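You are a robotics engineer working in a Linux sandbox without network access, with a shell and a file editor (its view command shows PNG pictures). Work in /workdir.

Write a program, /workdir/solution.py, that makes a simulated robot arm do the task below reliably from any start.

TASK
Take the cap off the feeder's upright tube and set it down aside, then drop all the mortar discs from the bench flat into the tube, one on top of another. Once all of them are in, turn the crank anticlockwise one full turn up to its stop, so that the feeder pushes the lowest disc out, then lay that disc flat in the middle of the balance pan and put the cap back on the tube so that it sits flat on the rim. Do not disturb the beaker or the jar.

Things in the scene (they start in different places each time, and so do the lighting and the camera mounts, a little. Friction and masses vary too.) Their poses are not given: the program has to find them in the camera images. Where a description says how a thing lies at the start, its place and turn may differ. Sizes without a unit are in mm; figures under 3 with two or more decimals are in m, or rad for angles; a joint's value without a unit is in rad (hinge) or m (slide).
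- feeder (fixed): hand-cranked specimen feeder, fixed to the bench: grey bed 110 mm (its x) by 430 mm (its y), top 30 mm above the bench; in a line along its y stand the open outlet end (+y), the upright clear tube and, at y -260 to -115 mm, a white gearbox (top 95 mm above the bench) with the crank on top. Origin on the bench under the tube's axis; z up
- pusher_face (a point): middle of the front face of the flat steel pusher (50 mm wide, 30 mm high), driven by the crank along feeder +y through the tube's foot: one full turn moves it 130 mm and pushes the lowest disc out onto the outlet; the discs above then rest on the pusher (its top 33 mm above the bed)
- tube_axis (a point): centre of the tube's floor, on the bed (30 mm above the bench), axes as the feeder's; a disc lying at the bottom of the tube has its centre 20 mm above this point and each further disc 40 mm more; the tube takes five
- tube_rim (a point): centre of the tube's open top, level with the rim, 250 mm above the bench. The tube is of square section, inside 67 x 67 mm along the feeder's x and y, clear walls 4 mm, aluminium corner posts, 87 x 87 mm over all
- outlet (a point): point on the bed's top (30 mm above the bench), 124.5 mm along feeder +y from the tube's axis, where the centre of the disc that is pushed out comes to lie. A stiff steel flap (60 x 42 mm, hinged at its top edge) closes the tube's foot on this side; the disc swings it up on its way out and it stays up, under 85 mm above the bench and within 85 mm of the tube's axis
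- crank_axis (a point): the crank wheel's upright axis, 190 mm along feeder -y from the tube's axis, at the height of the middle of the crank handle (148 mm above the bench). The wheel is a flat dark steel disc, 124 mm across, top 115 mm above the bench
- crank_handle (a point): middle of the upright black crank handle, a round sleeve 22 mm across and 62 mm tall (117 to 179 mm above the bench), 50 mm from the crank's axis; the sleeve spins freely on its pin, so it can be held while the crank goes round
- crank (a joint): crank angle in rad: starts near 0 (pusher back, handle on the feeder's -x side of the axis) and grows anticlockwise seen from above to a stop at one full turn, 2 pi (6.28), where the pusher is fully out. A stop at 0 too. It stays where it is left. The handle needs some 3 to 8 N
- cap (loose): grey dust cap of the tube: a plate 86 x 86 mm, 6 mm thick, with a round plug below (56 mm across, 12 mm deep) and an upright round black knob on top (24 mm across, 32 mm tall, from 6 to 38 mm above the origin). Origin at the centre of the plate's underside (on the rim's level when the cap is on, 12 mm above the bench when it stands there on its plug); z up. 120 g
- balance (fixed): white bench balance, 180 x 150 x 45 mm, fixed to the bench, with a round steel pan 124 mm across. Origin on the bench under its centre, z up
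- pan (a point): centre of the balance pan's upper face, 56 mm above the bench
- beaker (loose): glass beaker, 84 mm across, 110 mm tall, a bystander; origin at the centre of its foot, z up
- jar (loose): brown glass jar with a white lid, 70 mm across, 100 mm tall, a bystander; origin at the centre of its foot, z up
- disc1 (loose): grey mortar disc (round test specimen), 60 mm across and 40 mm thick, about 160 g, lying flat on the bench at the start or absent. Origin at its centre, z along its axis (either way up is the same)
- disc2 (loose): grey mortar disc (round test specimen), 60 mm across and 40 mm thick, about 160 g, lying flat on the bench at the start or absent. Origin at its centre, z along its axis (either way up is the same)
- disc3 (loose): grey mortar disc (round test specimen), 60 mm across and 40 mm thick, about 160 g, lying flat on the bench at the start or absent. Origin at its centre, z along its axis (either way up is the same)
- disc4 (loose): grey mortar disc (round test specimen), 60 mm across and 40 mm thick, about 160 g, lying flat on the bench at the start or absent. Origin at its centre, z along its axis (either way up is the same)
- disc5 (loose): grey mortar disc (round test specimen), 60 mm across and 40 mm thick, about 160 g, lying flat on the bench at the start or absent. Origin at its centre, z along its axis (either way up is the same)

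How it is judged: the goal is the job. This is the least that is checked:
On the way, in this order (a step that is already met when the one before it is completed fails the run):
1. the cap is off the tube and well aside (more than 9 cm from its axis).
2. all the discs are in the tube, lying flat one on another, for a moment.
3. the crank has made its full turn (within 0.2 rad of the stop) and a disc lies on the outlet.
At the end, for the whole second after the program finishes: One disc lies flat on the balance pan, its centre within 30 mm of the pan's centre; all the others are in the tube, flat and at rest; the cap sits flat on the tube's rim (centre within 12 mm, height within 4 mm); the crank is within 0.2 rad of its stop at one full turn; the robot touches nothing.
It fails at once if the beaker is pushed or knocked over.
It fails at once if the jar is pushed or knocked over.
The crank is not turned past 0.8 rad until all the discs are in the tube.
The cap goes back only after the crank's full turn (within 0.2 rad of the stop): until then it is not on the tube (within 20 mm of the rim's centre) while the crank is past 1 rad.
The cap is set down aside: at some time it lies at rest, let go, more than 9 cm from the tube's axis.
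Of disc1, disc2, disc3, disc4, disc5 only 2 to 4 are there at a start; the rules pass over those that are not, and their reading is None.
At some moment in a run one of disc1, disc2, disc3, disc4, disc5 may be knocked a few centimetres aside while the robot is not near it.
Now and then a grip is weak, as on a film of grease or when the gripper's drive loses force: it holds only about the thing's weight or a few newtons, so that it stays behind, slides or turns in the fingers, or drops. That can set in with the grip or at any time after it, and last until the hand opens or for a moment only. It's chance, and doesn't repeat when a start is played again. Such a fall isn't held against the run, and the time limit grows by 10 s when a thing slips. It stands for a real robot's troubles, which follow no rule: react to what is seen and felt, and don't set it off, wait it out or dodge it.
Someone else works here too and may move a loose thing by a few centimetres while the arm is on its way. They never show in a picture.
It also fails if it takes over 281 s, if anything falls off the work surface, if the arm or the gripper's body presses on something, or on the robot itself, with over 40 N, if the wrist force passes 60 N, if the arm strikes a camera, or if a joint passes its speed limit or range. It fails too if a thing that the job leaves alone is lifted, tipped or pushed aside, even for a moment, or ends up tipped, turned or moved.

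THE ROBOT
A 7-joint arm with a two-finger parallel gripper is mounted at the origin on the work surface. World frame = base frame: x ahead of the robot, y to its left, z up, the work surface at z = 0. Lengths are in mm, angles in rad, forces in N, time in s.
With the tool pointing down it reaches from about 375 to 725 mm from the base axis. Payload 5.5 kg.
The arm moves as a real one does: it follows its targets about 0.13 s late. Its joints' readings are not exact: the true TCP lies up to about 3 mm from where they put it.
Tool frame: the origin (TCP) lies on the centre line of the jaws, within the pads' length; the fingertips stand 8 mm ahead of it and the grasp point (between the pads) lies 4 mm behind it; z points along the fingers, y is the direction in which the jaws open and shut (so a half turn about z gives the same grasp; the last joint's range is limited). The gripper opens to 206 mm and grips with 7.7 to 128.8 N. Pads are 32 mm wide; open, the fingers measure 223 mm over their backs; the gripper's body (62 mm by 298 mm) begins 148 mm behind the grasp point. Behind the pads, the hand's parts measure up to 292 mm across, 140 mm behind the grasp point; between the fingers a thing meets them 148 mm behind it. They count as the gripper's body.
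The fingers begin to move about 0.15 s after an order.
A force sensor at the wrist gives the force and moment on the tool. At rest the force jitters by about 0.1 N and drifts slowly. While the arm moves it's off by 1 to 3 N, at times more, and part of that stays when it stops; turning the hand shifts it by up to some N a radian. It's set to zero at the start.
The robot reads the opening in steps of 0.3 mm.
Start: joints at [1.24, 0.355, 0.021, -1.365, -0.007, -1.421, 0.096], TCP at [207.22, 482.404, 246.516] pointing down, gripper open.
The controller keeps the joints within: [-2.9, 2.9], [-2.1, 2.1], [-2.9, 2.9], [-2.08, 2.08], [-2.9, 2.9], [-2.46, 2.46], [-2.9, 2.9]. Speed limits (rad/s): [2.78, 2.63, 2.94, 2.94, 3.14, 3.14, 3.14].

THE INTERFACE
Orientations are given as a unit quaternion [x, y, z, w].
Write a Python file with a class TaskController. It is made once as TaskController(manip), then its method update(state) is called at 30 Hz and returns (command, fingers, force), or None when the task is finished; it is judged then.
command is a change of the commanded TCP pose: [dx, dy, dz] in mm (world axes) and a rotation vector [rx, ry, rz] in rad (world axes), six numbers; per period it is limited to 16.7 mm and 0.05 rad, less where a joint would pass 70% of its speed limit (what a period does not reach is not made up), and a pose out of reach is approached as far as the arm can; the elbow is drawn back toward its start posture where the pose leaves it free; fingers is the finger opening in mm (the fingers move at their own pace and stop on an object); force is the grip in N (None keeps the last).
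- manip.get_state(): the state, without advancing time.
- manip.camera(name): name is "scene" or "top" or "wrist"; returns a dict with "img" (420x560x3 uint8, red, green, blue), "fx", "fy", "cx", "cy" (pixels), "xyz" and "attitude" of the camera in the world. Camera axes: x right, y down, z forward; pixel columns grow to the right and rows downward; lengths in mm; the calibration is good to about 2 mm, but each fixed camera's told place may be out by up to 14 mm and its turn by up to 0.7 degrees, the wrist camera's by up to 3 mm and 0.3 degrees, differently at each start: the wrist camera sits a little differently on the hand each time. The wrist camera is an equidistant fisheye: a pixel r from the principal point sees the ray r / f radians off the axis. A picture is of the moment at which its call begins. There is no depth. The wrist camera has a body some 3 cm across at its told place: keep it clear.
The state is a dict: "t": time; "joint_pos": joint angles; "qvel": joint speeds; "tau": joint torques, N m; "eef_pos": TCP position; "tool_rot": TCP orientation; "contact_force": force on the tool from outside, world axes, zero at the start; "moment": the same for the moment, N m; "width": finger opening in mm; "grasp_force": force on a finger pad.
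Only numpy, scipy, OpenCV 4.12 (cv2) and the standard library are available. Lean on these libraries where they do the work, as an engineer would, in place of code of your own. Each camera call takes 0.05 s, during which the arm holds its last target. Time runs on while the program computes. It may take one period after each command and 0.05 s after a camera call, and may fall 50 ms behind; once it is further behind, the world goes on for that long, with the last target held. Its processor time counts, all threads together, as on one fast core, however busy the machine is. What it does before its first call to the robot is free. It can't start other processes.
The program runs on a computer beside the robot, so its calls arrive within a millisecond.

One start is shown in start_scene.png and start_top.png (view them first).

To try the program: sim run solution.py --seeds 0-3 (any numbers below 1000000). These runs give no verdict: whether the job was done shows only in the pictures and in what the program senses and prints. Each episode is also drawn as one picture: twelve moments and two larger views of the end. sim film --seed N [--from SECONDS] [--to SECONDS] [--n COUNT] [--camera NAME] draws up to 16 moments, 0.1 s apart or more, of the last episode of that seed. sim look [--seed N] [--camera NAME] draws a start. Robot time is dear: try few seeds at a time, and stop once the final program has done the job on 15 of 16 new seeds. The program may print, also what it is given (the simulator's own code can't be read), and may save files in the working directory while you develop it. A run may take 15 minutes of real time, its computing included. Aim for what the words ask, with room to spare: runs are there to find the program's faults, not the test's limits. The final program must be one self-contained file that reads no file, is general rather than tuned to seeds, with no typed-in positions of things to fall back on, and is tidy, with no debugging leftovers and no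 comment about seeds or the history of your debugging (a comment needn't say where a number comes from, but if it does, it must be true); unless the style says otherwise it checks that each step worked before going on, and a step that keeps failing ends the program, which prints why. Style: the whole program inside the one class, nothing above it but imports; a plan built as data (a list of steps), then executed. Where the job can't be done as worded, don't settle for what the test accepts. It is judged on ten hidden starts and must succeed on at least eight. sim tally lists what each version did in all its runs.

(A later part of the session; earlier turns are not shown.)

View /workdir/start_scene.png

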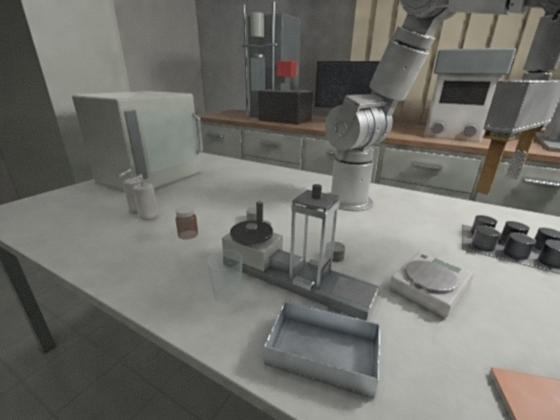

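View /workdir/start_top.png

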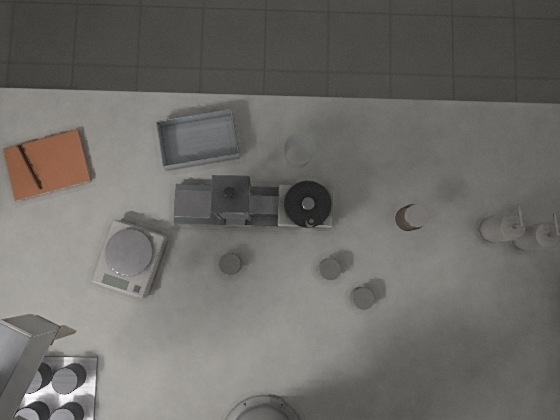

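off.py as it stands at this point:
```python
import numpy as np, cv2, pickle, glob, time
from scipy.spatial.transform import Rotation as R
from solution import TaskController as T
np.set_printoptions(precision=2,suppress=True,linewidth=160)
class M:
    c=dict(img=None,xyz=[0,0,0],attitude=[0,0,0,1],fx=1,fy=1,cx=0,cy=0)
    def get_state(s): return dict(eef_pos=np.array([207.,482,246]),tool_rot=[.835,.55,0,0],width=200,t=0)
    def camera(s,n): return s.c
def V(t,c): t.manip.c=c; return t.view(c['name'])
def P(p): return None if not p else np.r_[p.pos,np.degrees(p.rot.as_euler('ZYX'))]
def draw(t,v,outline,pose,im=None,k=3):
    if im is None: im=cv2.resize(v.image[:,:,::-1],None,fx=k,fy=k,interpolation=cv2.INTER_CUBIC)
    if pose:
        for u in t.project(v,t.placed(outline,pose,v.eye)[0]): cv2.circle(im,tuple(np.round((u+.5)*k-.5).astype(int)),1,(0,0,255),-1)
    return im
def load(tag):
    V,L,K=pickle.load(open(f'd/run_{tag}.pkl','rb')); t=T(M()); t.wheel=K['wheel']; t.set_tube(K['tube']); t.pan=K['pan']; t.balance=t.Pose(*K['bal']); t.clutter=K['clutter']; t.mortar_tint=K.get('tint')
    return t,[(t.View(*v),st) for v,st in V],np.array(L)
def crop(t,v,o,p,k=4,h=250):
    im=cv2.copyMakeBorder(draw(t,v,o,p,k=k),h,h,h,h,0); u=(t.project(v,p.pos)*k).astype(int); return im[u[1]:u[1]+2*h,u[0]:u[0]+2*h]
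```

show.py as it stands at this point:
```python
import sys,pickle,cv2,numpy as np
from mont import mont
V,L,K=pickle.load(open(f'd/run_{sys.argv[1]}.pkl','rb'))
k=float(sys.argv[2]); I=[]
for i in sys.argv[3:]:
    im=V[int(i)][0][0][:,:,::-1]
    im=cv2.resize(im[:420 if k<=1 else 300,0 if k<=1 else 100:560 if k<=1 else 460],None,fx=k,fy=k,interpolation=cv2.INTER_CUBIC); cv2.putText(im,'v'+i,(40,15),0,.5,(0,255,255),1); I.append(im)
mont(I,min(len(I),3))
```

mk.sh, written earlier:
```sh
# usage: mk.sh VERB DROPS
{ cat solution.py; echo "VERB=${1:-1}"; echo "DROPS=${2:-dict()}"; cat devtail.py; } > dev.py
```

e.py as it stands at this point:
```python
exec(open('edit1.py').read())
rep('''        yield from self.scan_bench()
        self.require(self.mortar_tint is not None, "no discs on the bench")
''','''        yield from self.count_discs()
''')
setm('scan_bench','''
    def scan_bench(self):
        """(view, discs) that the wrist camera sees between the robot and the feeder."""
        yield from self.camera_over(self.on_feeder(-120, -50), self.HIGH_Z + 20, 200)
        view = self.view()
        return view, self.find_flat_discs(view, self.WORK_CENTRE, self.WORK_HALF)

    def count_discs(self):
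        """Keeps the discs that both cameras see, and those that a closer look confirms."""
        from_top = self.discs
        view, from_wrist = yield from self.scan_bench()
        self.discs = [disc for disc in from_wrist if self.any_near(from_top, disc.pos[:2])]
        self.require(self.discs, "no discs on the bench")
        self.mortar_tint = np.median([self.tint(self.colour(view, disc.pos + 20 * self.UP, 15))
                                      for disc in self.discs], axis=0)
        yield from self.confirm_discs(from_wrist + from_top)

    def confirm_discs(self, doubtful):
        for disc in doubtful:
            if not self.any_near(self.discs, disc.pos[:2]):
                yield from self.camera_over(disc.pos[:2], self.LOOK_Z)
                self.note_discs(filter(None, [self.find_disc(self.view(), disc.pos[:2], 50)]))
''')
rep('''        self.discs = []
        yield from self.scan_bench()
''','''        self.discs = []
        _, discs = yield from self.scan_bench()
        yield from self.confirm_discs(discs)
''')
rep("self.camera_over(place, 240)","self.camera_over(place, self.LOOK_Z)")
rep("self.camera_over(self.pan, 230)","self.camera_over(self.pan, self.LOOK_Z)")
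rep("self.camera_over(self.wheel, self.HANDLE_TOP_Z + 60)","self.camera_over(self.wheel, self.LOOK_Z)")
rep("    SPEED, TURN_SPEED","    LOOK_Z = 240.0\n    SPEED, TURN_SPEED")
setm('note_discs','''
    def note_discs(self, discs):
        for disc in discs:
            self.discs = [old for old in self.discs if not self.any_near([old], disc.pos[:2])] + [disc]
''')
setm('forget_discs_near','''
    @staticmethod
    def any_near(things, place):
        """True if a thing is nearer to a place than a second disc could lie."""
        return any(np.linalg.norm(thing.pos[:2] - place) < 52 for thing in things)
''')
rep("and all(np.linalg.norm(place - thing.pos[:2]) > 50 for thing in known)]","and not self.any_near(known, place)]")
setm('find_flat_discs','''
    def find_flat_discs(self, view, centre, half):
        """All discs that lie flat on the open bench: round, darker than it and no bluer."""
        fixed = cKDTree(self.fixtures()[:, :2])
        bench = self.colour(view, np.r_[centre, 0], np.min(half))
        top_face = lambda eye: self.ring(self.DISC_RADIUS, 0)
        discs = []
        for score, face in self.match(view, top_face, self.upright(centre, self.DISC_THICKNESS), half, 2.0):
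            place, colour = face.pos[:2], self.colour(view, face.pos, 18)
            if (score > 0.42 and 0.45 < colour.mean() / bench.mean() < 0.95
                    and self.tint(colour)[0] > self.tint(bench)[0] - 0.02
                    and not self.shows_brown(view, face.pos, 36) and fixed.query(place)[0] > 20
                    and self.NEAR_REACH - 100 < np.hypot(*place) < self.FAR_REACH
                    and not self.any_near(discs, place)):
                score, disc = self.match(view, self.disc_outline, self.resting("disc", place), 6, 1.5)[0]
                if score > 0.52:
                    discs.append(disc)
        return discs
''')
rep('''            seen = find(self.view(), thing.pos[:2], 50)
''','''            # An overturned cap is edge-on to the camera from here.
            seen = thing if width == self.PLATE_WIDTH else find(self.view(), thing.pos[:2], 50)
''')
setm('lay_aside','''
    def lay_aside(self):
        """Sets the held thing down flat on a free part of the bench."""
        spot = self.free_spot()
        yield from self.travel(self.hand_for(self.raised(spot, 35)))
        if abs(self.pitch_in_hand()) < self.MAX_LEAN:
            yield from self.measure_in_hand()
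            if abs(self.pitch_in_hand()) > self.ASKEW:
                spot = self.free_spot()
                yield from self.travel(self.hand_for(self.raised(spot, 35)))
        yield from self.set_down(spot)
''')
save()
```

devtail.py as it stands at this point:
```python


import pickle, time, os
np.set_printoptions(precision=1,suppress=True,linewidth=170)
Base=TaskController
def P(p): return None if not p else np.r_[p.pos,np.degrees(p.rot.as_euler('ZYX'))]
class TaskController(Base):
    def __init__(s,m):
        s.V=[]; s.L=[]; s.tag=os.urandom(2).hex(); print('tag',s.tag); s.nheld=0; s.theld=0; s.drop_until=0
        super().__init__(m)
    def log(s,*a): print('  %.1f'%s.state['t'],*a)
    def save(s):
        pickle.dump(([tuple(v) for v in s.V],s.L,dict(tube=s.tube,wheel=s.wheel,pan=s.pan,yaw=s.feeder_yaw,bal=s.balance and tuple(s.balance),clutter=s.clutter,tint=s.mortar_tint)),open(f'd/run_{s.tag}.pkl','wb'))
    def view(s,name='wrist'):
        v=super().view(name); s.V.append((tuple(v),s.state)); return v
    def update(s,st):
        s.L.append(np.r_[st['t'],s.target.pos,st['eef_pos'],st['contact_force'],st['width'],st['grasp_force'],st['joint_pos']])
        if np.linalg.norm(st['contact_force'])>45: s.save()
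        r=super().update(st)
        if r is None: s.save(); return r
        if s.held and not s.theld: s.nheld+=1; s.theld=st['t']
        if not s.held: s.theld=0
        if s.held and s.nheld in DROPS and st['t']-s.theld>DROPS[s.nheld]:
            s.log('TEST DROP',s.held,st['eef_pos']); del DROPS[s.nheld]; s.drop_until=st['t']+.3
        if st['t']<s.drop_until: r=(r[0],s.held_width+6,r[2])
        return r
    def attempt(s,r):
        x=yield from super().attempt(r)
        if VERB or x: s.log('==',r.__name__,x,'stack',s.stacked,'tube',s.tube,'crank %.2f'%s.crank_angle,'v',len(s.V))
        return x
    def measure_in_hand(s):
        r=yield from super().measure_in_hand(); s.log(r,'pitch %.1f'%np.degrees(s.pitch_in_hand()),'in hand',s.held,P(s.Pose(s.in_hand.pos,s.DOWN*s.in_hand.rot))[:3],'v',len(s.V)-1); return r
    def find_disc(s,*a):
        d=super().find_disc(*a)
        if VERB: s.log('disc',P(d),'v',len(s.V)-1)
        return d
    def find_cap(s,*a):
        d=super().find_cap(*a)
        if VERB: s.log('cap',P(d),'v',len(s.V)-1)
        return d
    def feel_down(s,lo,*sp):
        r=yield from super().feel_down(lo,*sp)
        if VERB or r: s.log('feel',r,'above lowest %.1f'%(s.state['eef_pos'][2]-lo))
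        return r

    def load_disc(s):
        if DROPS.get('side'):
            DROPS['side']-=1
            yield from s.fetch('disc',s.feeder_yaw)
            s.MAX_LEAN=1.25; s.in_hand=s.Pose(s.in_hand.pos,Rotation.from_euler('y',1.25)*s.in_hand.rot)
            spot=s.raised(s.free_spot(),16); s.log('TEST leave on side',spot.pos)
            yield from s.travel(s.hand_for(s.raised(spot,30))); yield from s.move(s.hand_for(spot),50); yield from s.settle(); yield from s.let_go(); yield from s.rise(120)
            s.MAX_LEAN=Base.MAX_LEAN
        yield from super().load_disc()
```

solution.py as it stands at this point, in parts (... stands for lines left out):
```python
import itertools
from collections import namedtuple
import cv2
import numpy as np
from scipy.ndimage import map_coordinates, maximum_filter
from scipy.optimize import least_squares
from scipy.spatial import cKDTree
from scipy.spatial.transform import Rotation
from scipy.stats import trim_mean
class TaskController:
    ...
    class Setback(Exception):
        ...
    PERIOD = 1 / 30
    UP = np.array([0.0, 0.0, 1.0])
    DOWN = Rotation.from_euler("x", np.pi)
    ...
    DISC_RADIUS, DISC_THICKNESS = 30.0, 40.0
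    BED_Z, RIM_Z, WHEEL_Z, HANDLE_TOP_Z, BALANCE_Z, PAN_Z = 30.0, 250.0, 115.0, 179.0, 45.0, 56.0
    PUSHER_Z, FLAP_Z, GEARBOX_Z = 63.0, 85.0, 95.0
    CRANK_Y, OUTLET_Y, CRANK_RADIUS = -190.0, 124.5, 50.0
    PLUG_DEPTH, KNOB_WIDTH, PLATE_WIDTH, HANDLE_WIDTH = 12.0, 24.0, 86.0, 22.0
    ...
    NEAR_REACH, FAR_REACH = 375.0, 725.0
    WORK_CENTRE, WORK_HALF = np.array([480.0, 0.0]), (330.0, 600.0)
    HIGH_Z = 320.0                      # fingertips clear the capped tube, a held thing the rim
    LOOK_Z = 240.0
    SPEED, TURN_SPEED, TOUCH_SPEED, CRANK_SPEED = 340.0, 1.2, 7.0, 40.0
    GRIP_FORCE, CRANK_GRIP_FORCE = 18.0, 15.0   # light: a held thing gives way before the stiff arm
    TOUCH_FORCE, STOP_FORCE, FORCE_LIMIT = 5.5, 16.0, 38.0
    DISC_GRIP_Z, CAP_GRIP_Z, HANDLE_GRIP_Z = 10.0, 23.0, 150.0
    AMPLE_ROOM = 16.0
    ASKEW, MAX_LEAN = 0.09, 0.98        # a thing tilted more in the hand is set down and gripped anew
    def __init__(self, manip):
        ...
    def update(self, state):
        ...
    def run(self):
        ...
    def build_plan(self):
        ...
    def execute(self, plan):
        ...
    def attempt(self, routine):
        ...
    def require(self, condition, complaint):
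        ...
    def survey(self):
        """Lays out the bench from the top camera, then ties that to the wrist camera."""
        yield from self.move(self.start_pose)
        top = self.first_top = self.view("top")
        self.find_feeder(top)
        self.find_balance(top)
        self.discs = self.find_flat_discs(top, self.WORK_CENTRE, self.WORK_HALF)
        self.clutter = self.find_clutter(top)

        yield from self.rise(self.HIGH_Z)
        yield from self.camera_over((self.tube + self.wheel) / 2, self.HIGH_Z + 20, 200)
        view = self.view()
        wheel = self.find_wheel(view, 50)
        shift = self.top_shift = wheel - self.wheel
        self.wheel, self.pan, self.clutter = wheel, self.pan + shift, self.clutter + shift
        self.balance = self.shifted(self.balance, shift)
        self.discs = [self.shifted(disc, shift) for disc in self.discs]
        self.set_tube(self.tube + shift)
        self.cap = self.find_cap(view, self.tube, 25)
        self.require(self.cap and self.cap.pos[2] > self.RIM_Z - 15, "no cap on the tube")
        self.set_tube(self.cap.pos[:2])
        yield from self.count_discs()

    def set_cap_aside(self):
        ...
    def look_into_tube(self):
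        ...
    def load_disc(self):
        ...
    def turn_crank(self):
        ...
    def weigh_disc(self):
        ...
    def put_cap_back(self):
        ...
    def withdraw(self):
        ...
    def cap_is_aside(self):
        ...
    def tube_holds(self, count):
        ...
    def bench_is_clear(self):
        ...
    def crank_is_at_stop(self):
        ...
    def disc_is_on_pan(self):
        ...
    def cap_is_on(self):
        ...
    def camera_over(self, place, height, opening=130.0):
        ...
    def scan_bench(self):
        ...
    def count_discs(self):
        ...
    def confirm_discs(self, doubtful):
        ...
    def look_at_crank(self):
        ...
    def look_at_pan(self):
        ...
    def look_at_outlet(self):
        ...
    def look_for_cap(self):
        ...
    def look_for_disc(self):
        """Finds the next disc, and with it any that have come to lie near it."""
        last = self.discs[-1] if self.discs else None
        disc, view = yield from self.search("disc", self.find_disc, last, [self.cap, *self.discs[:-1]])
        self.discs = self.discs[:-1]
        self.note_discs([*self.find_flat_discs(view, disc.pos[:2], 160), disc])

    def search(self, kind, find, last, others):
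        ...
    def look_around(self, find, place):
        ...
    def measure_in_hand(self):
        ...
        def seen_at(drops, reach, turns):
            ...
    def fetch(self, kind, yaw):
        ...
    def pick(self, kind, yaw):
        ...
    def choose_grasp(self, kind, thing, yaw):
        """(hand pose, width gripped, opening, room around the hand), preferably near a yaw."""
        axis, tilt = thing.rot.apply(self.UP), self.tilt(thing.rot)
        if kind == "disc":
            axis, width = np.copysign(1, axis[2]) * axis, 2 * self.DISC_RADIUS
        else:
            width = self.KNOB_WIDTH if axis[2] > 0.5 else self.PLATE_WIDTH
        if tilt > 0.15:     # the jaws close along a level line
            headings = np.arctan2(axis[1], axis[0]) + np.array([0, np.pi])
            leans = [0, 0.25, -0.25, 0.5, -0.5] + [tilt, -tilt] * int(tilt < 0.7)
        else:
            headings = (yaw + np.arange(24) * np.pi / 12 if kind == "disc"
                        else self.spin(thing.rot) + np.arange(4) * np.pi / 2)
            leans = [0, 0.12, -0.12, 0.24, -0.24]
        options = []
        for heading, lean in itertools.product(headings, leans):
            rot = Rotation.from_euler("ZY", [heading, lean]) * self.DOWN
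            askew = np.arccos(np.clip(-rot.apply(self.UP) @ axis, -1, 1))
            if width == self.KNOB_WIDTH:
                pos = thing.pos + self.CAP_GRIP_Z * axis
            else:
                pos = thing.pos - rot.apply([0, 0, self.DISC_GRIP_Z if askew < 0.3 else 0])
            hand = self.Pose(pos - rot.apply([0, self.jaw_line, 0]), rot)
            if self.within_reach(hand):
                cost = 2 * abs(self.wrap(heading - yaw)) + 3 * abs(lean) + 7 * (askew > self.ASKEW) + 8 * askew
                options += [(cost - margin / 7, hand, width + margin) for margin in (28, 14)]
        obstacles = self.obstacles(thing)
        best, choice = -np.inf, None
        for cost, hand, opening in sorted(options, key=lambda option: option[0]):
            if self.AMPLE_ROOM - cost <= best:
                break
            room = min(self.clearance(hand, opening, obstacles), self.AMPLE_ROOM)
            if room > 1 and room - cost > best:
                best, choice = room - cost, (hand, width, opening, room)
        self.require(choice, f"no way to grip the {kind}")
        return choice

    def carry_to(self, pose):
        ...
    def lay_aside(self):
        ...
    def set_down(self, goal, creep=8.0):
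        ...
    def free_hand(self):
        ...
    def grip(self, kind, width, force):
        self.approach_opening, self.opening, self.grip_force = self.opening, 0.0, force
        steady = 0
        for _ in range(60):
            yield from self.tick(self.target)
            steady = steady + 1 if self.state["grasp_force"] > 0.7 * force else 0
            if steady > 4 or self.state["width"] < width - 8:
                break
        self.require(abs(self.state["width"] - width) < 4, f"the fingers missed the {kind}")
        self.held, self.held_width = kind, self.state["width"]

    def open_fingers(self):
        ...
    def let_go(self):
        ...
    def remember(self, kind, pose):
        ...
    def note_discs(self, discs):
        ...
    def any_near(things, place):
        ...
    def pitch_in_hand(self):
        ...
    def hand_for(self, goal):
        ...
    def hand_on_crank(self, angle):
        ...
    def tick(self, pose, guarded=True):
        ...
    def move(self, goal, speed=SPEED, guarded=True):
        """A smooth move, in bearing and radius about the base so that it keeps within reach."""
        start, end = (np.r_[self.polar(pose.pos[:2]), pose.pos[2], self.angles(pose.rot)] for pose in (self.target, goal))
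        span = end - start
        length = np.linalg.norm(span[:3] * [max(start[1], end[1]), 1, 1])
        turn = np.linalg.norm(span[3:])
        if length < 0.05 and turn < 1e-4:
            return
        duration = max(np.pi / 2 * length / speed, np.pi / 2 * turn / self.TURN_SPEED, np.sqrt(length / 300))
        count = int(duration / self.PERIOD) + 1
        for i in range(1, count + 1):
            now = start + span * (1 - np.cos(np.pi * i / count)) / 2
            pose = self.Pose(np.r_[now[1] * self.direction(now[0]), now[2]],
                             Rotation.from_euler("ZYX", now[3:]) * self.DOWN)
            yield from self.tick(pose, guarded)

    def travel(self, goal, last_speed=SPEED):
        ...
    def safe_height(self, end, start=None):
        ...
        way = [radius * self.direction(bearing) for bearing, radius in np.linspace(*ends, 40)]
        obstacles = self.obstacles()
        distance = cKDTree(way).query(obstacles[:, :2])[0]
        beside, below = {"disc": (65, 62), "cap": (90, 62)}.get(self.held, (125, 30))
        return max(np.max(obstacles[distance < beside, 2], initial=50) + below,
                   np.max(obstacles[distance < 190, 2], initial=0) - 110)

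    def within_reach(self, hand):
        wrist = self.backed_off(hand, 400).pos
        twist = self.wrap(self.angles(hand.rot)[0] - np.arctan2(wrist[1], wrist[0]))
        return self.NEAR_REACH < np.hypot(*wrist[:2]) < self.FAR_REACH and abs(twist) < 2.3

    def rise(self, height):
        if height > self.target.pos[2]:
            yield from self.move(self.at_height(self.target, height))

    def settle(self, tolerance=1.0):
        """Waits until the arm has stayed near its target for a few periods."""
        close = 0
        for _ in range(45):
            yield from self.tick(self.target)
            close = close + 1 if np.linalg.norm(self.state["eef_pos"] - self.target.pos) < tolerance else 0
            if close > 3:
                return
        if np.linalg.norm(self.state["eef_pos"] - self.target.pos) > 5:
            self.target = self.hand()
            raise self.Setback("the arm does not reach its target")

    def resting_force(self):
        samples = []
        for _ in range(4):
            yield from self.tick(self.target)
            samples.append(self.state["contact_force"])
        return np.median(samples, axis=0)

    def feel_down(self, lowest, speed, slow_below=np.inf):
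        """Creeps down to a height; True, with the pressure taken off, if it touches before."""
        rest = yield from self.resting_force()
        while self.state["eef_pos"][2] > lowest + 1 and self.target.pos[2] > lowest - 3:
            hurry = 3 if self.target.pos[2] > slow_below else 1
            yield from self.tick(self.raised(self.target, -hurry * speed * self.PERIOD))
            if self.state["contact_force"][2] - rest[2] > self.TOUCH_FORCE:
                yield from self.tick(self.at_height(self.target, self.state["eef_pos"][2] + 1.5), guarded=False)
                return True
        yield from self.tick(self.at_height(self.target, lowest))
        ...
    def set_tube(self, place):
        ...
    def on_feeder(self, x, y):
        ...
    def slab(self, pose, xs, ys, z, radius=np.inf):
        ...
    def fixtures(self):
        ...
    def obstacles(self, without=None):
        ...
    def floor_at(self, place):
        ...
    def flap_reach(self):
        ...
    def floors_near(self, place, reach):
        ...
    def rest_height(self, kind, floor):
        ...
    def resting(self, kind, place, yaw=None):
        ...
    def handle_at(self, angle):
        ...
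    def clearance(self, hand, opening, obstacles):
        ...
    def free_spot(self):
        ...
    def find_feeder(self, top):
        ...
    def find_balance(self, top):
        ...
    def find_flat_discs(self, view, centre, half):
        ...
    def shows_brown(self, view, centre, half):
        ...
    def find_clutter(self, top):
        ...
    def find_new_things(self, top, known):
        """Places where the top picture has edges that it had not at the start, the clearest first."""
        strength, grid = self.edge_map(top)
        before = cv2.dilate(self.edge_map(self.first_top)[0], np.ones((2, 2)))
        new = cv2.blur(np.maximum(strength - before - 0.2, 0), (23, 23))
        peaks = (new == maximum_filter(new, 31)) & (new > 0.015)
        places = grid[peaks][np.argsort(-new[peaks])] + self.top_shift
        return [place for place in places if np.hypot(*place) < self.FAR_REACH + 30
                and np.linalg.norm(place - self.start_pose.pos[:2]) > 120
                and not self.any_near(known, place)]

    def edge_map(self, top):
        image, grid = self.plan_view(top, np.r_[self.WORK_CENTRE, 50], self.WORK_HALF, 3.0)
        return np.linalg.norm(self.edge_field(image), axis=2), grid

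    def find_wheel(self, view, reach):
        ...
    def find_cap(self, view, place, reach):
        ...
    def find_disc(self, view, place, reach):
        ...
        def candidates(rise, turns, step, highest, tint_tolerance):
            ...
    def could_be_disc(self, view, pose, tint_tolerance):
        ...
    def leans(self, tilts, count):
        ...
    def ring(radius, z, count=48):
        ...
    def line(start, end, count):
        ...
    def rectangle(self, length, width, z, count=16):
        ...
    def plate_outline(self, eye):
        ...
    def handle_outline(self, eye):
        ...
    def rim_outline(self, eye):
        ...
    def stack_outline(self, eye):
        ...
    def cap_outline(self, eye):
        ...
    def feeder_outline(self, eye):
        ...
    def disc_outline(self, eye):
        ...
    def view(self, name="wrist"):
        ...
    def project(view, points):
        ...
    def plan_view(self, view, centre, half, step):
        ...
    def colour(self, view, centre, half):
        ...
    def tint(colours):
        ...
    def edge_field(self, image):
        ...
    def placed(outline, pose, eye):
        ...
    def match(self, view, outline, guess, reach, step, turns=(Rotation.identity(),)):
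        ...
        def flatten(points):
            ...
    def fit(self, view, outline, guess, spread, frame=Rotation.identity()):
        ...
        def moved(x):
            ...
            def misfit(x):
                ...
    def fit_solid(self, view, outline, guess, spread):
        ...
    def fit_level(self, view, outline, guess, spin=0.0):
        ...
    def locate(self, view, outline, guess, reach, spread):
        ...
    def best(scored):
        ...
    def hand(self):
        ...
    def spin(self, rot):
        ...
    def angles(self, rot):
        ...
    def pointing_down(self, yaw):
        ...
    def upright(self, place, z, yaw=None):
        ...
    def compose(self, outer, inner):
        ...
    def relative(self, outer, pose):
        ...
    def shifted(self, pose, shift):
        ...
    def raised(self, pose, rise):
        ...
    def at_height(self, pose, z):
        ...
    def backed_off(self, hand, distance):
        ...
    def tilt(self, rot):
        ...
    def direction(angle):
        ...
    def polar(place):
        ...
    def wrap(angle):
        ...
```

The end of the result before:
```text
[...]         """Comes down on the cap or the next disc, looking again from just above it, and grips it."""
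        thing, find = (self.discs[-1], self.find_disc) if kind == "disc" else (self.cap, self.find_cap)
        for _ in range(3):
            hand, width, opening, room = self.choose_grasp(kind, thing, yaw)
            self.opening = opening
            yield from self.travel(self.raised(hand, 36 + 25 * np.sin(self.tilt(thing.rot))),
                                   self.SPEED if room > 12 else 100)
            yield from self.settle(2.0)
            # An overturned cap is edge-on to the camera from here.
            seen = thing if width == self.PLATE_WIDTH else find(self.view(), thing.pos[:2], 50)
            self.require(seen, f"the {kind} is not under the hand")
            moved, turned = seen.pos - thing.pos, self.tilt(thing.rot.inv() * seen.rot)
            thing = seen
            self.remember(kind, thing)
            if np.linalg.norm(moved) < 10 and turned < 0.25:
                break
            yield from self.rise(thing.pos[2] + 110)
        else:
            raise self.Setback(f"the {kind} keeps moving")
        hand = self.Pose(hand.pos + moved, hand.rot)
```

```bash
cd /workdir; cat > e.py <<'EOF'
exec(open('edit1.py').read())
setm('settle','''
    def settle(self, tolerance=1.0):
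        """Waits until the arm is at its target, and makes up for what the controller has cut short."""
        goal = self.target
        for _ in range(3):
            misses = []
            for _ in range(42):
                yield from self.tick(goal)
                hand = self.hand()
                misses.append(np.r_[hand.pos - goal.pos, (hand.rot * goal.rot.inv()).as_rotvec()])
                recent = np.array(misses[-4:])
                if (len(recent) == 4 and np.linalg.norm(recent[:, :3], axis=1).max() < tolerance
                        and np.abs(recent[:, 3:]).max() < 0.008 * max(tolerance, 1)):
                    return
            miss = np.mean(misses[-15:], axis=0)
            if np.linalg.norm(miss[:3]) < 1.5 and np.abs(miss[3:]).max() < 0.008:
                return
            self.target = self.Pose(goal.pos + miss[:3], Rotation.from_rotvec(miss[3:]) * goal.rot)
            if np.linalg.norm(self.state["contact_force"]) > self.STOP_FORCE:
                break
            yield from self.move(goal, 100)
        self.target = self.hand()
        raise self.Setback("the arm does not reach its target")
''')
rep("turn = np.linalg.norm(span[3:])","turn = np.linalg.norm(span[3:] * [1, 2, 2])")
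setm('within_reach','''
    def within_reach(self, hand):
        """The wrist is in reach, not twisted to its limit, and not stretched in line with the forearm."""
        bearing, radius = self.polar(self.backed_off(hand, 400).pos[:2])
        return (max(self.NEAR_REACH, np.hypot(*hand.pos[:2]) - 130) < radius < self.FAR_REACH
                and abs(self.wrap(self.angles(hand.rot)[0] - bearing)) < 2.3)
''')
rep('''        self.clutter = self.find_clutter(top)

''','''        yield from self.tick(self.target)
        self.target = self.hand()       # at rest, the reading is the commanded pose

''')
rep("self.wheel, self.pan, self.clutter = wheel, self.pan + shift, self.clutter + shift","self.wheel, self.pan = wheel, self.pan + shift")
rep('''        yield from self.count_discs()
''','''        yield from self.count_discs()
        self.clutter = self.find_clutter(top)
''')
rep("places = grid[peaks][np.argsort(-new[peaks])] + self.top_shift","places = grid[peaks][np.argsort(-new[peaks])]")
rep("return np.linalg.norm(self.edge_field(image), axis=2), grid","return np.linalg.norm(self.edge_field(image), axis=2), grid + self.top_shift")
rep("bench.mean() < 0.95","bench.mean() < 0.92")
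rep('''        last = self.discs[-1] if self.discs else None
        disc, view = yield from self.search("disc", self.find_disc, last, [self.cap, *self.discs[:-1]])
        self.discs = self.discs[:-1]
''','''        last = self.discs.pop() if self.discs else None
        disc, view = yield from self.search("disc", self.find_disc, last, [self.cap, *self.discs])
''')
save()
EOF
python3 e.py; sed -i "s/if np.linalg.norm(st\['contact_force'\])>45: s.save()/if np.linalg.norm(st['contact_force'])>45 or 275<st['t']<275.1: s.save()/" devtail.py
python3 -c "
from off import *
for tag,ii in [('aa49',[(9,(369,-295)),(13,(402,-126)),(14,(402,-126)),(18,(469,3)),(24,(397,177))]),('67c1',[(9,(405,-31)),(13,(420,52)),(18,(388,231))]),('2277850',[(14,(450,-56)),(27,(417,64)),(33,(389,220))])]:
  t,VV,L=load(tag)
  for i,p in ii:
    v=VV[i][0]; print(tag,i,v.eye[:2],[(d.pos[:2].round().tolist(),round(t.match(v,t.disc_outline,d,2,1.5)[0][0],2),round(t.fit_solid(v,t.disc_outline,d,(5,5,3,0,0,0))[0],2),(100*t.tint(t.colour(v,d.pos+[0,0,20],12))).round(1).tolist()) for d in t.find_flat_discs(v,np.array(p,float),160)])
" | sed 's/np.float64//g'
```

```text
aa49 9 [ 372.16 -295.35] [([369.0, -292.0], 0.85, np.float32(0.77), [5.099999904632568, -0.800000011920929]), ([394.0, -182.0], 0.58, np.float32(0.26), [3.299999952316284, -0.6000000238418579])]
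aa49 13 [ 393.72 -181.87] [([466.0, 4.0], 0.9, np.float32(0.87), [4.900000095367432, -0.800000011920929]), ([402.0, -124.0], 0.82, np.float32(0.86), [5.099999904632568, -0.8999999761581421])]
aa49 14 [ 403.88 -125.37] [([466.0, 2.0], 0.89, np.float32(0.84), [5.300000190734863, -0.800000011920929]), ([404.0, -124.0], 0.88, 0.87, [4.800000190734863, -0.800000011920929])]
aa49 18 [465.58   2.6 ] [([470.0, 4.0], 0.88, np.float32(0.87), [4.800000190734863, -0.800000011920929]), ([396.0, 169.0], 0.62, 0.81, [5.0, -0.8999999761581421])]
aa49 24 [396.14 168.6 ] [([397.0, 178.0], 0.88, 0.88, [5.0, -0.800000011920929]), ([454.0, 13.0], 0.6, np.float32(0.75), [4.900000095367432, -0.800000011920929])]
67c1 9 [416.33 -54.08] [([418.0, 52.0], 0.85, 0.84, [4.900000095367432, 3.200000047683716]), ([405.0, -32.0], 0.82, np.float32(0.84), [4.599999904632568, 3.0999999046325684])]
67c1 13 [419.48  52.17] [([420.0, 52.0], 0.83, 0.82, [4.900000095367432, 3.200000047683716]), ([380.0, 188.0], 0.54, np.float32(0.06), [6.199999809265137, 3.4000000953674316])]
67c1 18 [387.44 231.74] [([388.0, 232.0], 0.81, 0.83, [4.699999809265137, 3.0999999046325684])]
2277850 14 [433.28 -47.69] [([416.0, 62.0], 0.9, 0.87, [3.4000000953674316, -0.30000001192092896]), ([450.0, -54.0], 0.84, 0.8, [3.200000047683716, -0.4000000059604645])]
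2277850 27 [414.9   60.92] [([387.0, 218.0], 0.84, 0.82, [3.200000047683716, -0.30000001192092896]), ([417.0, 66.0], 0.81, 0.79, [3.4000000953674316, -0.5])]
2277850 33 [405.18 191.87] [([389.0, 220.0], 0.87, np.float32(0.85), [3.299999952316284, -0.4000000059604645])]
```

```bash
cd /workdir; cat > e.py <<'EOF'
exec(open('edit1.py').read())
rep('''                if score > 0.52:
                    discs.append(disc)''','''                if view.fisheye:    # near enough to tell a disc from a round shadow
                    score, _ = self.fit_solid(view, self.disc_outline, disc, (5, 5, 3, 0, 0, 0))
                if score > 0.52:
                    discs.append(disc)''')
save()
EOF
python3 e.py; sh mk.sh 0; sim run dev.py --seeds 10-13
```

```text
seed 10: ran (147.82 s, 7.52 s of it while the program computed)
  peaks (forces smoothed over 0.04 s; joint_speed as a share of its limit): {'wrist_N': 23.24, 'joint_speed': 0.39}; upsets: ['disc4 knocked at 16.8 s']
  printed:
    tag f5c9
      13.9 == set_cap_aside the cap slipped out of the hand stack 0 tube [624.  -14.8] crank 0.00 v 6
      15.6 == cap_is_aside the cap is not standing aside stack 0 tube [624.  -14.8] crank 0.00 v 7
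    16 s, set the cap aside: the cap slipped out of the hand; the cap is not standing aside
      23.4 True pitch 1.6 in hand cap [-1.2 -1.9 27.2] v 9
      27.3 feel True above lowest 9.4
      41.8 True pitch 0.2 in hand disc [ 0.4 -2.5 11. ] v 14
      57.4 True pitch 0.0 in hand disc [ 1.1 -2.2 12.2] v 18
      73.8 True pitch 0.1 in hand disc [ 0.3 -2.3 10.4] v 22
      113.7 True pitch -1.7 in hand disc [ 0.7 -1.9 15.5] v 31
      117.1 feel True above lowest 7.9
      132.9 True pitch 2.0 in hand cap [ 1.7 -2.4 24.1] v 35
      137.4 feel True above lowest 12.6
    The job is done.
seed 11: ran (137.35 s, 4.97 s of it while the program computed)
  peaks (forces smoothed over 0.04 s; joint_speed as a share of its limit): {'wrist_N': 23.58, 'joint_speed': 0.37}; upsets: ['disc5 knocked at 24.0 s']
  printed:
    tag a4cc
      15.1 True pitch 1.3 in hand cap [-0.5  1.6 23.4] v 6
      18.6 feel True above lowest 13.4
      33.0 True pitch 0.7 in hand disc [ 1.   1.1 10.4] v 11
      47.6 True pitch 0.2 in hand disc [ 1.2  1.3 11.5] v 16
      89.2 == weigh_disc the disc slipped out of the hand stack 2 tube [604.3 -46.3] crank 6.28 v 25
      93.4 == disc_is_on_pan the disc is not flat in the middle of the pan stack 2 tube [604.3 -46.3] crank 6.28 v 26
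    93 s, lay the disc on the pan: the disc slipped out of the hand; the disc is not flat in the middle of the pan
      103.6 True pitch -0.4 in hand disc [-1.8  1.2 12.6] v 28
      107.8 feel True above lowest 10.6
      122.4 True pitch 2.1 in hand cap [ 0.5  1.1 24.6] v 32
      126.5 feel True above lowest 13.2
    The job is done.
seed 12: ran (171.43 s, 7.87 s of it while the program computed)
  peaks (forces smoothed over 0.04 s; joint_speed as a share of its limit): {'wrist_N': 27.35, 'joint_speed': 0.38}; upsets: ['disc2 knocked at 15.7 s']
  printed:
    tag 4f1d
      16.3 True pitch -3.5 in hand cap [ 0.4 -0.9 26.4] v 7
      19.6 feel True above lowest 10.8
      35.2 True pitch -1.0 in hand disc [ 1.3 -0.4  7.7] v 13
      52.0 True pitch -2.1 in hand disc [ 1.6 -0.3 11.4] v 17
      57.4 == <lambda> a disc is stuck in the tube stack 1 tube [557.1  89. ] crank 0.00 v 19
    57 s, load disc 2: a disc is stuck in the tube
      77.8 True pitch 5.8 in hand disc [ 1.9 -0.5  6.8] v 25
      81.2 feel True above lowest 16.8
      94.1 True pitch -0.3 in hand disc [ 0.8 -0.3  8.5] v 28
      109.8 == load_disc the disc is not found stack 3 tube [557.1  88.8] crank 0.00 v 33
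      143.7 True pitch 0.7 in hand disc [ 2.  -0.5  6.6] v 41
      146.8 feel True above lowest 17.5
      159.2 True pitch -0.4 in hand cap [-0.5 -0.9 22.2] v 45
      164.0 feel True above lowest 15.0
    The job is done.
seed 13: ran (121.09 s, 5.09 s of it while the program computed)
  peaks (forces smoothed over 0.04 s; joint_speed as a share of its limit): {'wrist_N': 26.03, 'joint_speed': 0.38}; upsets: ['disc2 was moved 32 mm at 8.0 s', 'disc2 knocked at 50.0 s']
  printed:
    tag 9359
      19.1 True pitch -0.8 in hand cap [ 0.9  1.8 20.6] v 8
      22.4 feel True above lowest 15.6
      36.9 True pitch -0.1 in hand disc [0.9 1.7 9. ] v 13
      50.2 True pitch -0.2 in hand disc [1.5 1.8 9.7] v 17
      93.6 True pitch 1.2 in hand disc [0.8 1.8 8.5] v 27
      96.3 feel True above lowest 15.8
      109.1 True pitch -2.4 in hand cap [ 0.2  1.3 25.2] v 31
      113.5 feel True above lowest 12.0
    The job is done.
seed 10 drawn, picture: /workdir/pics/film_18_10.png
seed 11 drawn, picture: /workdir/pics/film_18_11.png
seed 12 drawn, picture: /workdir/pics/film_18_12.png
seed 13 drawn, picture: /workdir/pics/film_18_13.png
4 run
```

```bash
cd /workdir; python3 show.py 4f1d 1.3 14 18 19 20 21 22 23 24 25 29 30 32; python3 -c "
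from off import *
t,VV,L=load('4f1d')
print([(i,round(s['t'],1)) for i,(v,s) in enumerate(VV)])
for i in (9,14,18,26,29,32):
    v=VV[i][0]
    print(i,v.eye,[(round(s,2),round(p.pos[2])) for s,p in (t.locate(v,t.stack_outline,t.upright(t.tube,z),6,(5,5,15,0,0,0)) for z in (50,90,130,170,210))])
"
```

View /workdir/m.png

```text
[(0, 0.0), (1, 0.1), (2, 4.9), (3, 5.9), (4, 6.9), (5, 9.0), (6, 10.8), (7, 16.3), (8, 22.2), (9, 25.3), (10, 27.0), (11, 28.3), (12, 30.8), (13, 35.2), (14, 42.2), (15, 44.0), (16, 47.0), (17, 52.0), (18, 57.0), (19, 58.3), (20, 61.7), (21, 64.6), (22, 67.1), (23, 68.7), (24, 71.0), (25, 77.8), (26, 84.5), (27, 86.6), (28, 94.1), (29, 99.6), (30, 102.8), (31, 105.8), (32, 108.4), (33, 111.4), (34, 112.9), (35, 114.7), (36, 130.4), (37, 134.2), (38, 135.7), (39, 136.2), (40, 139.8), (41, 143.7), (42, 150.7), (43, 152.2), (44, 154.2), (45, 159.2), (46, 165.8), (47, 169.0)]
9 [556.07  89.72 568.08] [(0.27, 67), (0.31, 97), (0.32, 138), (0.26, 168), (0.24, 205)]
14 [556.75  88.2  567.75] [(0.83, 56), (0.56, 94), (0.46, 126), (0.36, 167), (0.32, 211)]
18 [556.68  88.32 567.73] [(0.74, 89), (0.74, 89), (0.6, 148), (0.48, 159), (0.46, 190)]
26 [ 411.61 -392.28  487.07] [(0.31, 53), (0.1, 89), (0.07, 132), (0.06, 170), (0.06, 206)]
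29 [557.23  88.38 569.5 ] [(0.5, 75), (0.68, 130), (0.67, 131), (0.45, 151), (0.4, 198)]
32 [413.8   -6.23 488.21] [(0.15, 62), (0.28, 99), (0.39, 123), (0.1, 176), (0.16, 213)]
```

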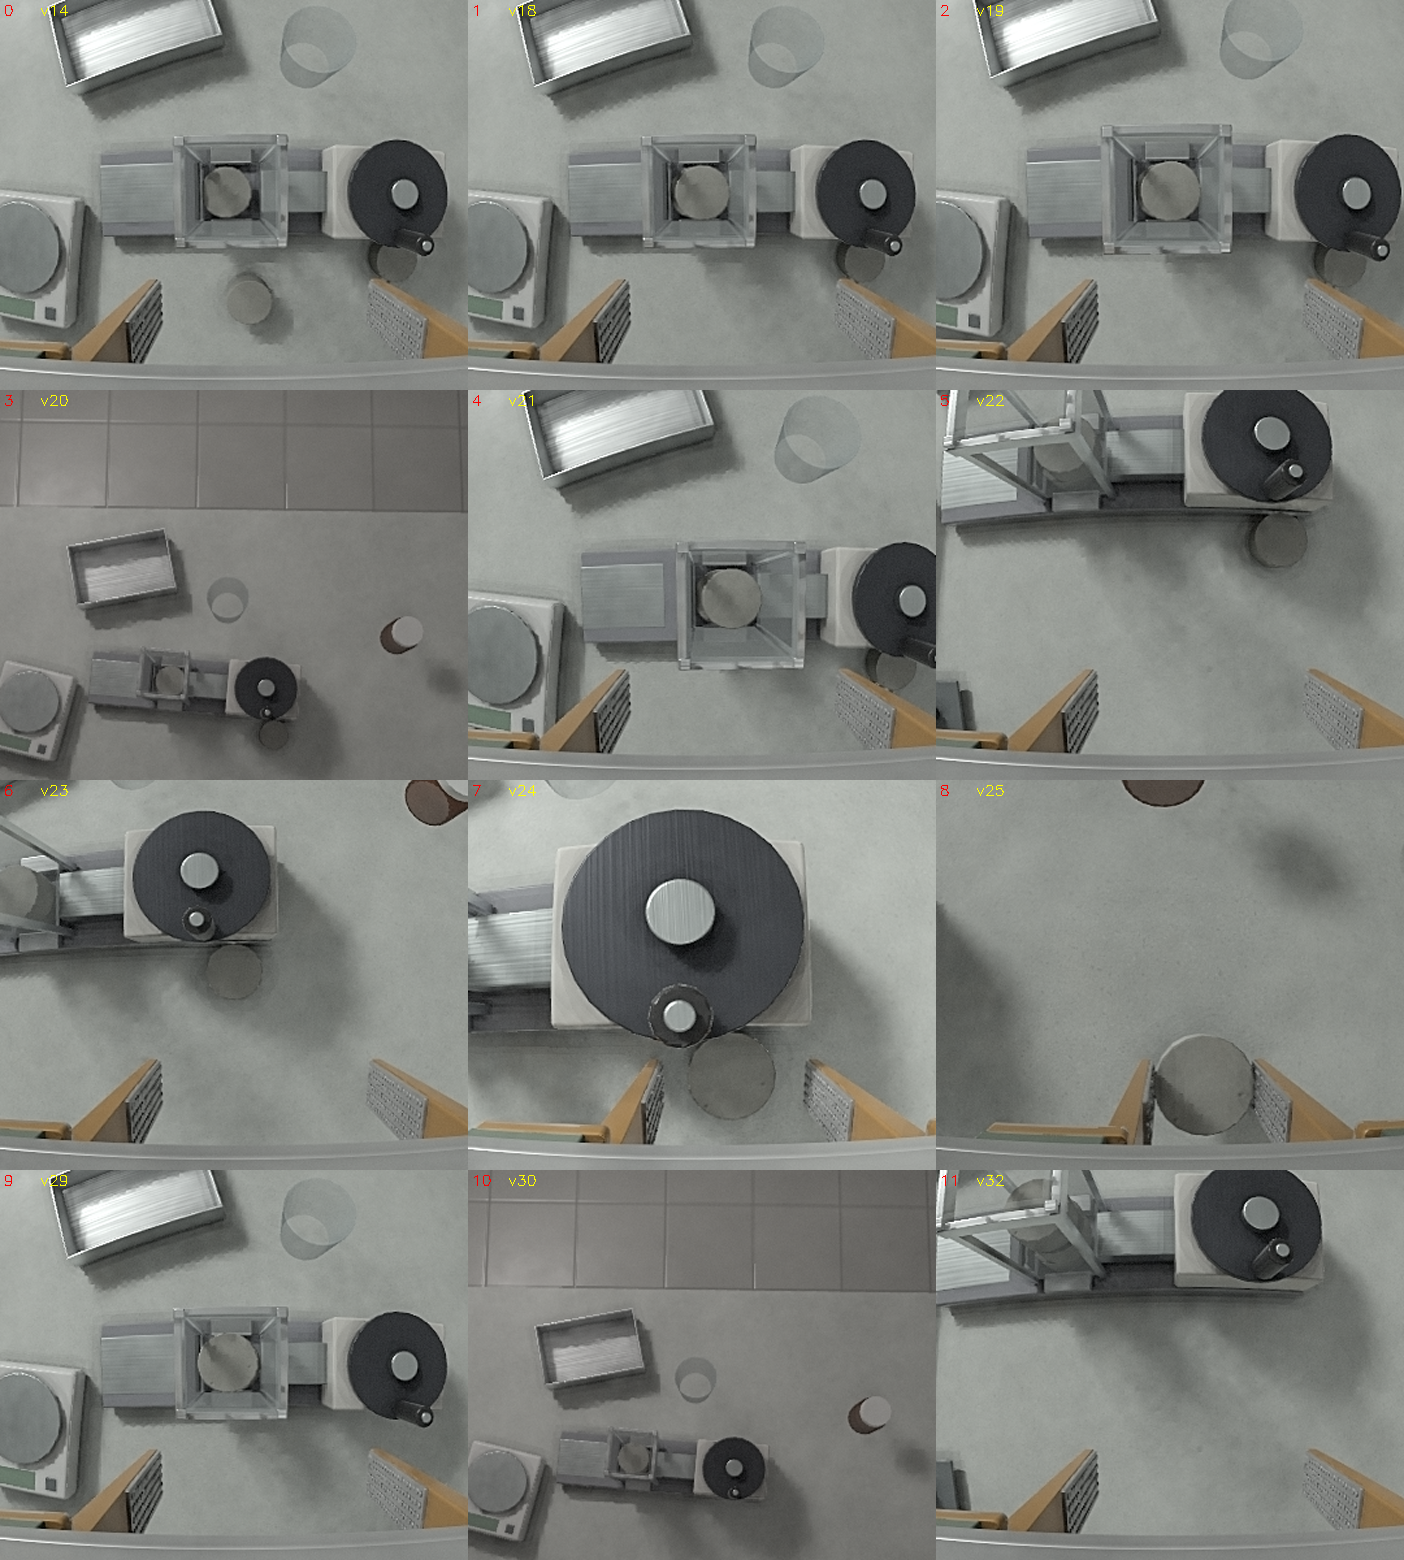

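```bash
cd /workdir; cat > t10.py <<'E'
from off import *
import os
for f in sorted(glob.glob('d/run_*.pkl'),key=os.path.getmtime):
  tag=f[6:-4]; t,VV,L=load(tag); tube=t.tube
  for i,(v,st) in enumerate(VV):
    if v.fisheye and np.linalg.norm(v.eye[:2]-tube)<4 and 545<v.eye[2]<572:
        s,rim=t.locate(v,t.rim_outline,t.upright(tube,250),10,(5,5,5,0,0,.03))
        a=[t.locate(v,t.stack_outline,t.upright(rim.pos[:2],z),6,(5,5,15,0,0,0)) for z in (50,90,130,170,210)]
        b=[max(t.match(v,t.stack_outline,t.upright(rim.pos[:2],z+dz),5,.6)[0][0] for dz in (-8,0,8)) for z in (50,90,130,170,210)]
        print(tag,i,'rim %.2f'%s,' '.join('%.2f@%d'%(s,p.pos[2]) for s,p in a),'|',np.array(b),np.argmax(b)+1)
E
python3 t10.py
```

```text
2277850 12 rim 0.80 0.31@73 0.25@110 0.30@135 0.32@152 0.18@204 | [0.24 0.34 0.34 0.32 0.24] 3
2277850 13 rim 0.81 0.35@69 0.32@100 0.32@139 0.27@146 0.15@202 | [0.28 0.28 0.34 0.28 0.22] 3
2277850 19 rim 0.75 0.28@62 0.39@91 0.30@125 0.42@151 0.24@199 | [0.32 0.39 0.37 0.36 0.24] 2
2277850 25 rim 0.79 0.90@50 0.52@94 0.46@120 0.48@142 0.21@203 | [0.87 0.58 0.46 0.38 0.28] 1
2277850 26 rim 0.80 0.88@50 0.58@88 0.39@133 0.44@146 0.31@198 | [0.88 0.62 0.49 0.37 0.3 ] 1
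2277850 31 rim 0.83 0.91@90 0.89@90 0.62@121 0.41@175 0.27@207 | [0.63 0.89 0.65 0.45 0.26] 2
2277850 32 rim 0.83 0.91@90 0.91@91 0.58@120 0.49@178 0.28@214 | [0.66 0.88 0.6  0.46 0.31] 2
2277850 37 rim 0.82 0.71@109 0.90@131 0.90@131 0.41@171 0.44@191 | [0.43 0.53 0.9  0.47 0.34] 3
2277850 38 rim 0.82 0.43@48 0.89@130 0.88@131 0.45@169 0.42@192 | [0.42 0.54 0.88 0.43 0.33] 3
2c7b 4 rim 0.60 0.28@49 0.27@77 0.17@133 0.17@171 0.07@216 | [0.28 0.11 0.06 0.05 0.06] 1
1a55 4 rim 0.60 0.32@39 0.26@88 0.19@109 0.16@170 0.05@205 | [0.3  0.11 0.08 0.06 0.05] 1
1a55 8 rim 0.89 0.32@46 0.28@90 0.42@137 0.31@168 0.34@195 | [0.32 0.33 0.4  0.34 0.31] 3
1a55 11 rim 0.88 0.38@41 0.28@92 0.35@125 0.33@163 0.35@200 | [0.3  0.33 0.36 0.3  0.23] 3
1a55 16 rim 0.87 0.80@45 0.64@70 0.43@118 0.37@154 0.32@201 | [0.81 0.49 0.45 0.41 0.26] 1
1a55 20 rim 0.89 0.79@45 0.49@84 0.47@121 0.33@157 0.27@210 | [0.83 0.52 0.46 0.37 0.3 ] 1
1a55 24 rim 0.86 0.85@84 0.84@84 0.61@129 0.46@172 0.27@207 | [0.61 0.84 0.59 0.44 0.34] 2
1a55 28 rim 0.91 0.49@52 0.83@128 0.83@128 0.47@155 0.38@190 | [0.46 0.64 0.86 0.53 0.34] 3
1a55 32 rim 0.88 0.28@70 0.35@115 0.62@172 0.61@174 0.37@195 | [0.23 0.36 0.53 0.62 0.37] 4
1a55 33 rim 0.87 0.27@43 0.45@106 0.48@143 0.64@170 0.40@195 | [0.22 0.39 0.49 0.62 0.38] 4
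1a55 35 rim 0.86 0.37@97 0.39@101 0.63@166 0.62@167 0.32@197 | [0.22 0.4  0.52 0.67 0.38] 4
1a55 37 rim 0.91 0.24@34 0.41@104 0.62@170 0.61@171 0.35@196 | [0.25 0.35 0.54 0.62 0.41] 4
1a55 41 rim 0.90 0.20@54 0.40@94 0.59@164 0.58@169 0.37@193 | [0.16 0.35 0.49 0.68 0.34] 4
1a55 45 rim 0.87 0.29@72 0.29@103 0.56@170 0.54@171 0.39@193 | [0.21 0.35 0.53 0.64 0.39] 4
67c1 4 rim 0.57 0.30@19 0.28@87 0.35@133 0.16@175 0.09@202 | [0.17 0.09 0.09 0.06 0.09] 1
67c1 8 rim 0.88 0.31@59 0.34@105 0.28@136 0.38@155 0.26@197 | [0.23 0.33 0.31 0.35 0.26] 4
67c1 11 rim 0.86 0.31@76 0.32@94 0.36@139 0.42@159 0.28@194 | [0.29 0.32 0.36 0.43 0.3 ] 4
67c1 16 rim 0.84 0.81@50 0.61@80 0.44@115 0.41@161 0.39@193 | [0.81 0.63 0.45 0.41 0.33] 1
67c1 20 rim 0.84 0.84@53 0.62@88 0.59@140 0.44@162 0.39@199 | [0.9  0.64 0.56 0.41 0.37] 1
67c1 25 rim 0.90 0.94@93 0.94@94 0.66@122 0.43@173 0.34@192 | [0.59 0.91 0.68 0.5  0.3 ] 2
67c1 31 rim 0.89 0.49@61 0.89@131 0.89@132 0.59@161 0.46@194 | [0.46 0.56 0.91 0.52 0.4 ] 3
aa49 4 rim 0.62 0.33@39 0.22@84 0.16@98 0.12@163 0.10@208 | [0.27 0.1  0.07 0.08 0.07] 1
aa49 8 rim 0.88 0.34@51 0.36@108 0.34@139 0.24@181 0.28@205 | [0.29 0.33 0.4  0.36 0.29] 3
aa49 12 rim 0.84 0.91@64 0.91@65 0.66@118 0.51@157 0.29@213 | [0.85 0.8  0.64 0.44 0.32] 1
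aa49 17 rim 0.86 0.93@83 0.93@83 0.69@112 0.45@166 0.44@197 | [0.64 0.92 0.64 0.44 0.3 ] 2
aa49 20 rim 0.87 0.90@83 0.90@84 0.63@130 0.51@156 0.25@213 | [0.64 0.91 0.63 0.45 0.31] 2
aa49 21 rim 0.89 0.90@82 0.90@83 0.67@109 0.54@158 0.40@195 | [0.67 0.91 0.62 0.48 0.34] 2
aa49 27 rim 0.87 0.50@70 0.92@126 0.92@126 0.62@153 0.43@200 | [0.47 0.63 0.9  0.52 0.38] 3
aa49 30 rim 0.91 0.27@56 0.28@84 0.60@169 0.59@171 0.43@199 | [0.26 0.36 0.53 0.7  0.44] 4
aa49 50 rim 0.61 0.23@40 0.17@73 0.13@114 0.10@151 0.09@220 | [0.17 0.1  0.06 0.06 0.08] 1
6816 4 rim 0.60 0.32@62 0.23@74 0.16@132 0.14@184 0.15@206 | [0.15 0.09 0.05 0.06 0.06] 1
9359 6 rim 0.61 0.35@16 0.26@68 0.10@119 0.24@148 0.10@204 | [0.13 0.09 0.1  0.09 0.12] 1
9359 10 rim 0.76 0.20@48 0.27@110 0.28@123 0.25@153 0.24@214 | [0.17 0.25 0.28 0.31 0.2 ] 4
9359 14 rim 0.74 0.89@50 0.56@103 0.53@144 0.36@161 0.31@186 | [0.88 0.61 0.54 0.37 0.29] 1
9359 18 rim 0.79 0.81@89 0.80@90 0.57@125 0.48@151 0.41@189 | [0.61 0.82 0.57 0.46 0.28] 2
9359 32 rim 0.62 0.35@37 0.25@57 0.13@107 0.12@177 0.09@208 | [0.19 0.09 0.09 0.08 0.09] 1
f5c9 4 rim 0.55 0.29@41 0.29@79 0.10@124 0.16@181 0.17@203 | [0.24 0.11 0.08 0.06 0.07] 1
f5c9 6 rim 0.56 0.27@47 0.22@66 0.31@145 0.22@173 0.13@197 | [0.23 0.12 0.09 0.08 0.07] 1
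f5c9 7 rim 0.58 0.30@68 0.33@80 0.13@131 0.15@175 0.17@202 | [0.2  0.14 0.08 0.06 0.1 ] 1
f5c9 11 rim 0.82 0.27@81 0.31@89 0.29@144 0.38@165 0.31@202 | [0.19 0.25 0.33 0.32 0.27] 3
f5c9 15 rim 0.85 0.85@50 0.59@81 0.46@130 0.40@165 0.38@201 | [0.83 0.54 0.55 0.42 0.32] 1
f5c9 19 rim 0.86 0.91@87 0.91@87 0.55@110 0.44@163 0.34@195 | [0.65 0.88 0.63 0.38 0.29] 2
f5c9 23 rim 0.87 0.54@84 0.79@128 0.76@129 0.45@180 0.46@188 | [0.44 0.63 0.86 0.49 0.35] 3
f5c9 36 rim 0.56 0.33@36 0.14@89 0.15@125 0.12@165 0.10@212 | [0.15 0.08 0.05 0.03 0.08] 1
a4cc 4 rim 0.55 0.29@49 0.28@71 0.36@126 0.21@163 0.12@202 | [0.17 0.11 0.08 0.08 0.1 ] 1
a4cc 8 rim 0.72 0.27@52 0.30@119 0.38@141 0.21@179 0.26@199 | [0.25 0.33 0.37 0.33 0.28] 3
a4cc 12 rim 0.82 0.91@50 0.63@100 0.49@127 0.44@175 0.38@195 | [0.89 0.62 0.52 0.4  0.37] 1
a4cc 17 rim 0.84 0.86@86 0.85@86 0.60@115 0.38@167 0.42@198 | [0.68 0.89 0.65 0.45 0.37] 2
a4cc 33 rim 0.62 0.20@57 0.20@79 0.15@139 0.12@180 0.19@199 | [0.17 0.13 0.1  0.06 0.1 ] 1
4f1d 5 rim 0.63 0.31@43 0.22@64 0.10@133 0.11@164 0.13@215 | [0.15 0.11 0.1  0.06 0.09] 1
4f1d 9 rim 0.71 0.27@70 0.29@100 0.32@125 0.25@168 0.28@204 | [0.22 0.27 0.34 0.29 0.26] 3
4f1d 14 rim 0.67 0.83@56 0.56@93 0.48@126 0.44@152 0.37@215 | [0.73 0.56 0.55 0.44 0.32] 1
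4f1d 18 rim 0.65 0.74@88 0.74@89 0.60@147 0.44@162 0.36@195 | [0.54 0.74 0.69 0.46 0.32] 2
4f1d 29 rim 0.71 0.50@74 0.68@130 0.68@131 0.48@152 0.41@196 | [0.39 0.45 0.72 0.53 0.4 ] 3
4f1d 33 rim 0.68 0.39@18 0.72@130 0.71@132 0.50@148 0.39@197 | [0.38 0.45 0.8  0.55 0.31] 3
4f1d 46 rim 0.62 0.26@58 0.12@101 0.10@131 0.03@172 0.09@206 | [0.13 0.12 0.07 0.08 0.13] 1
```

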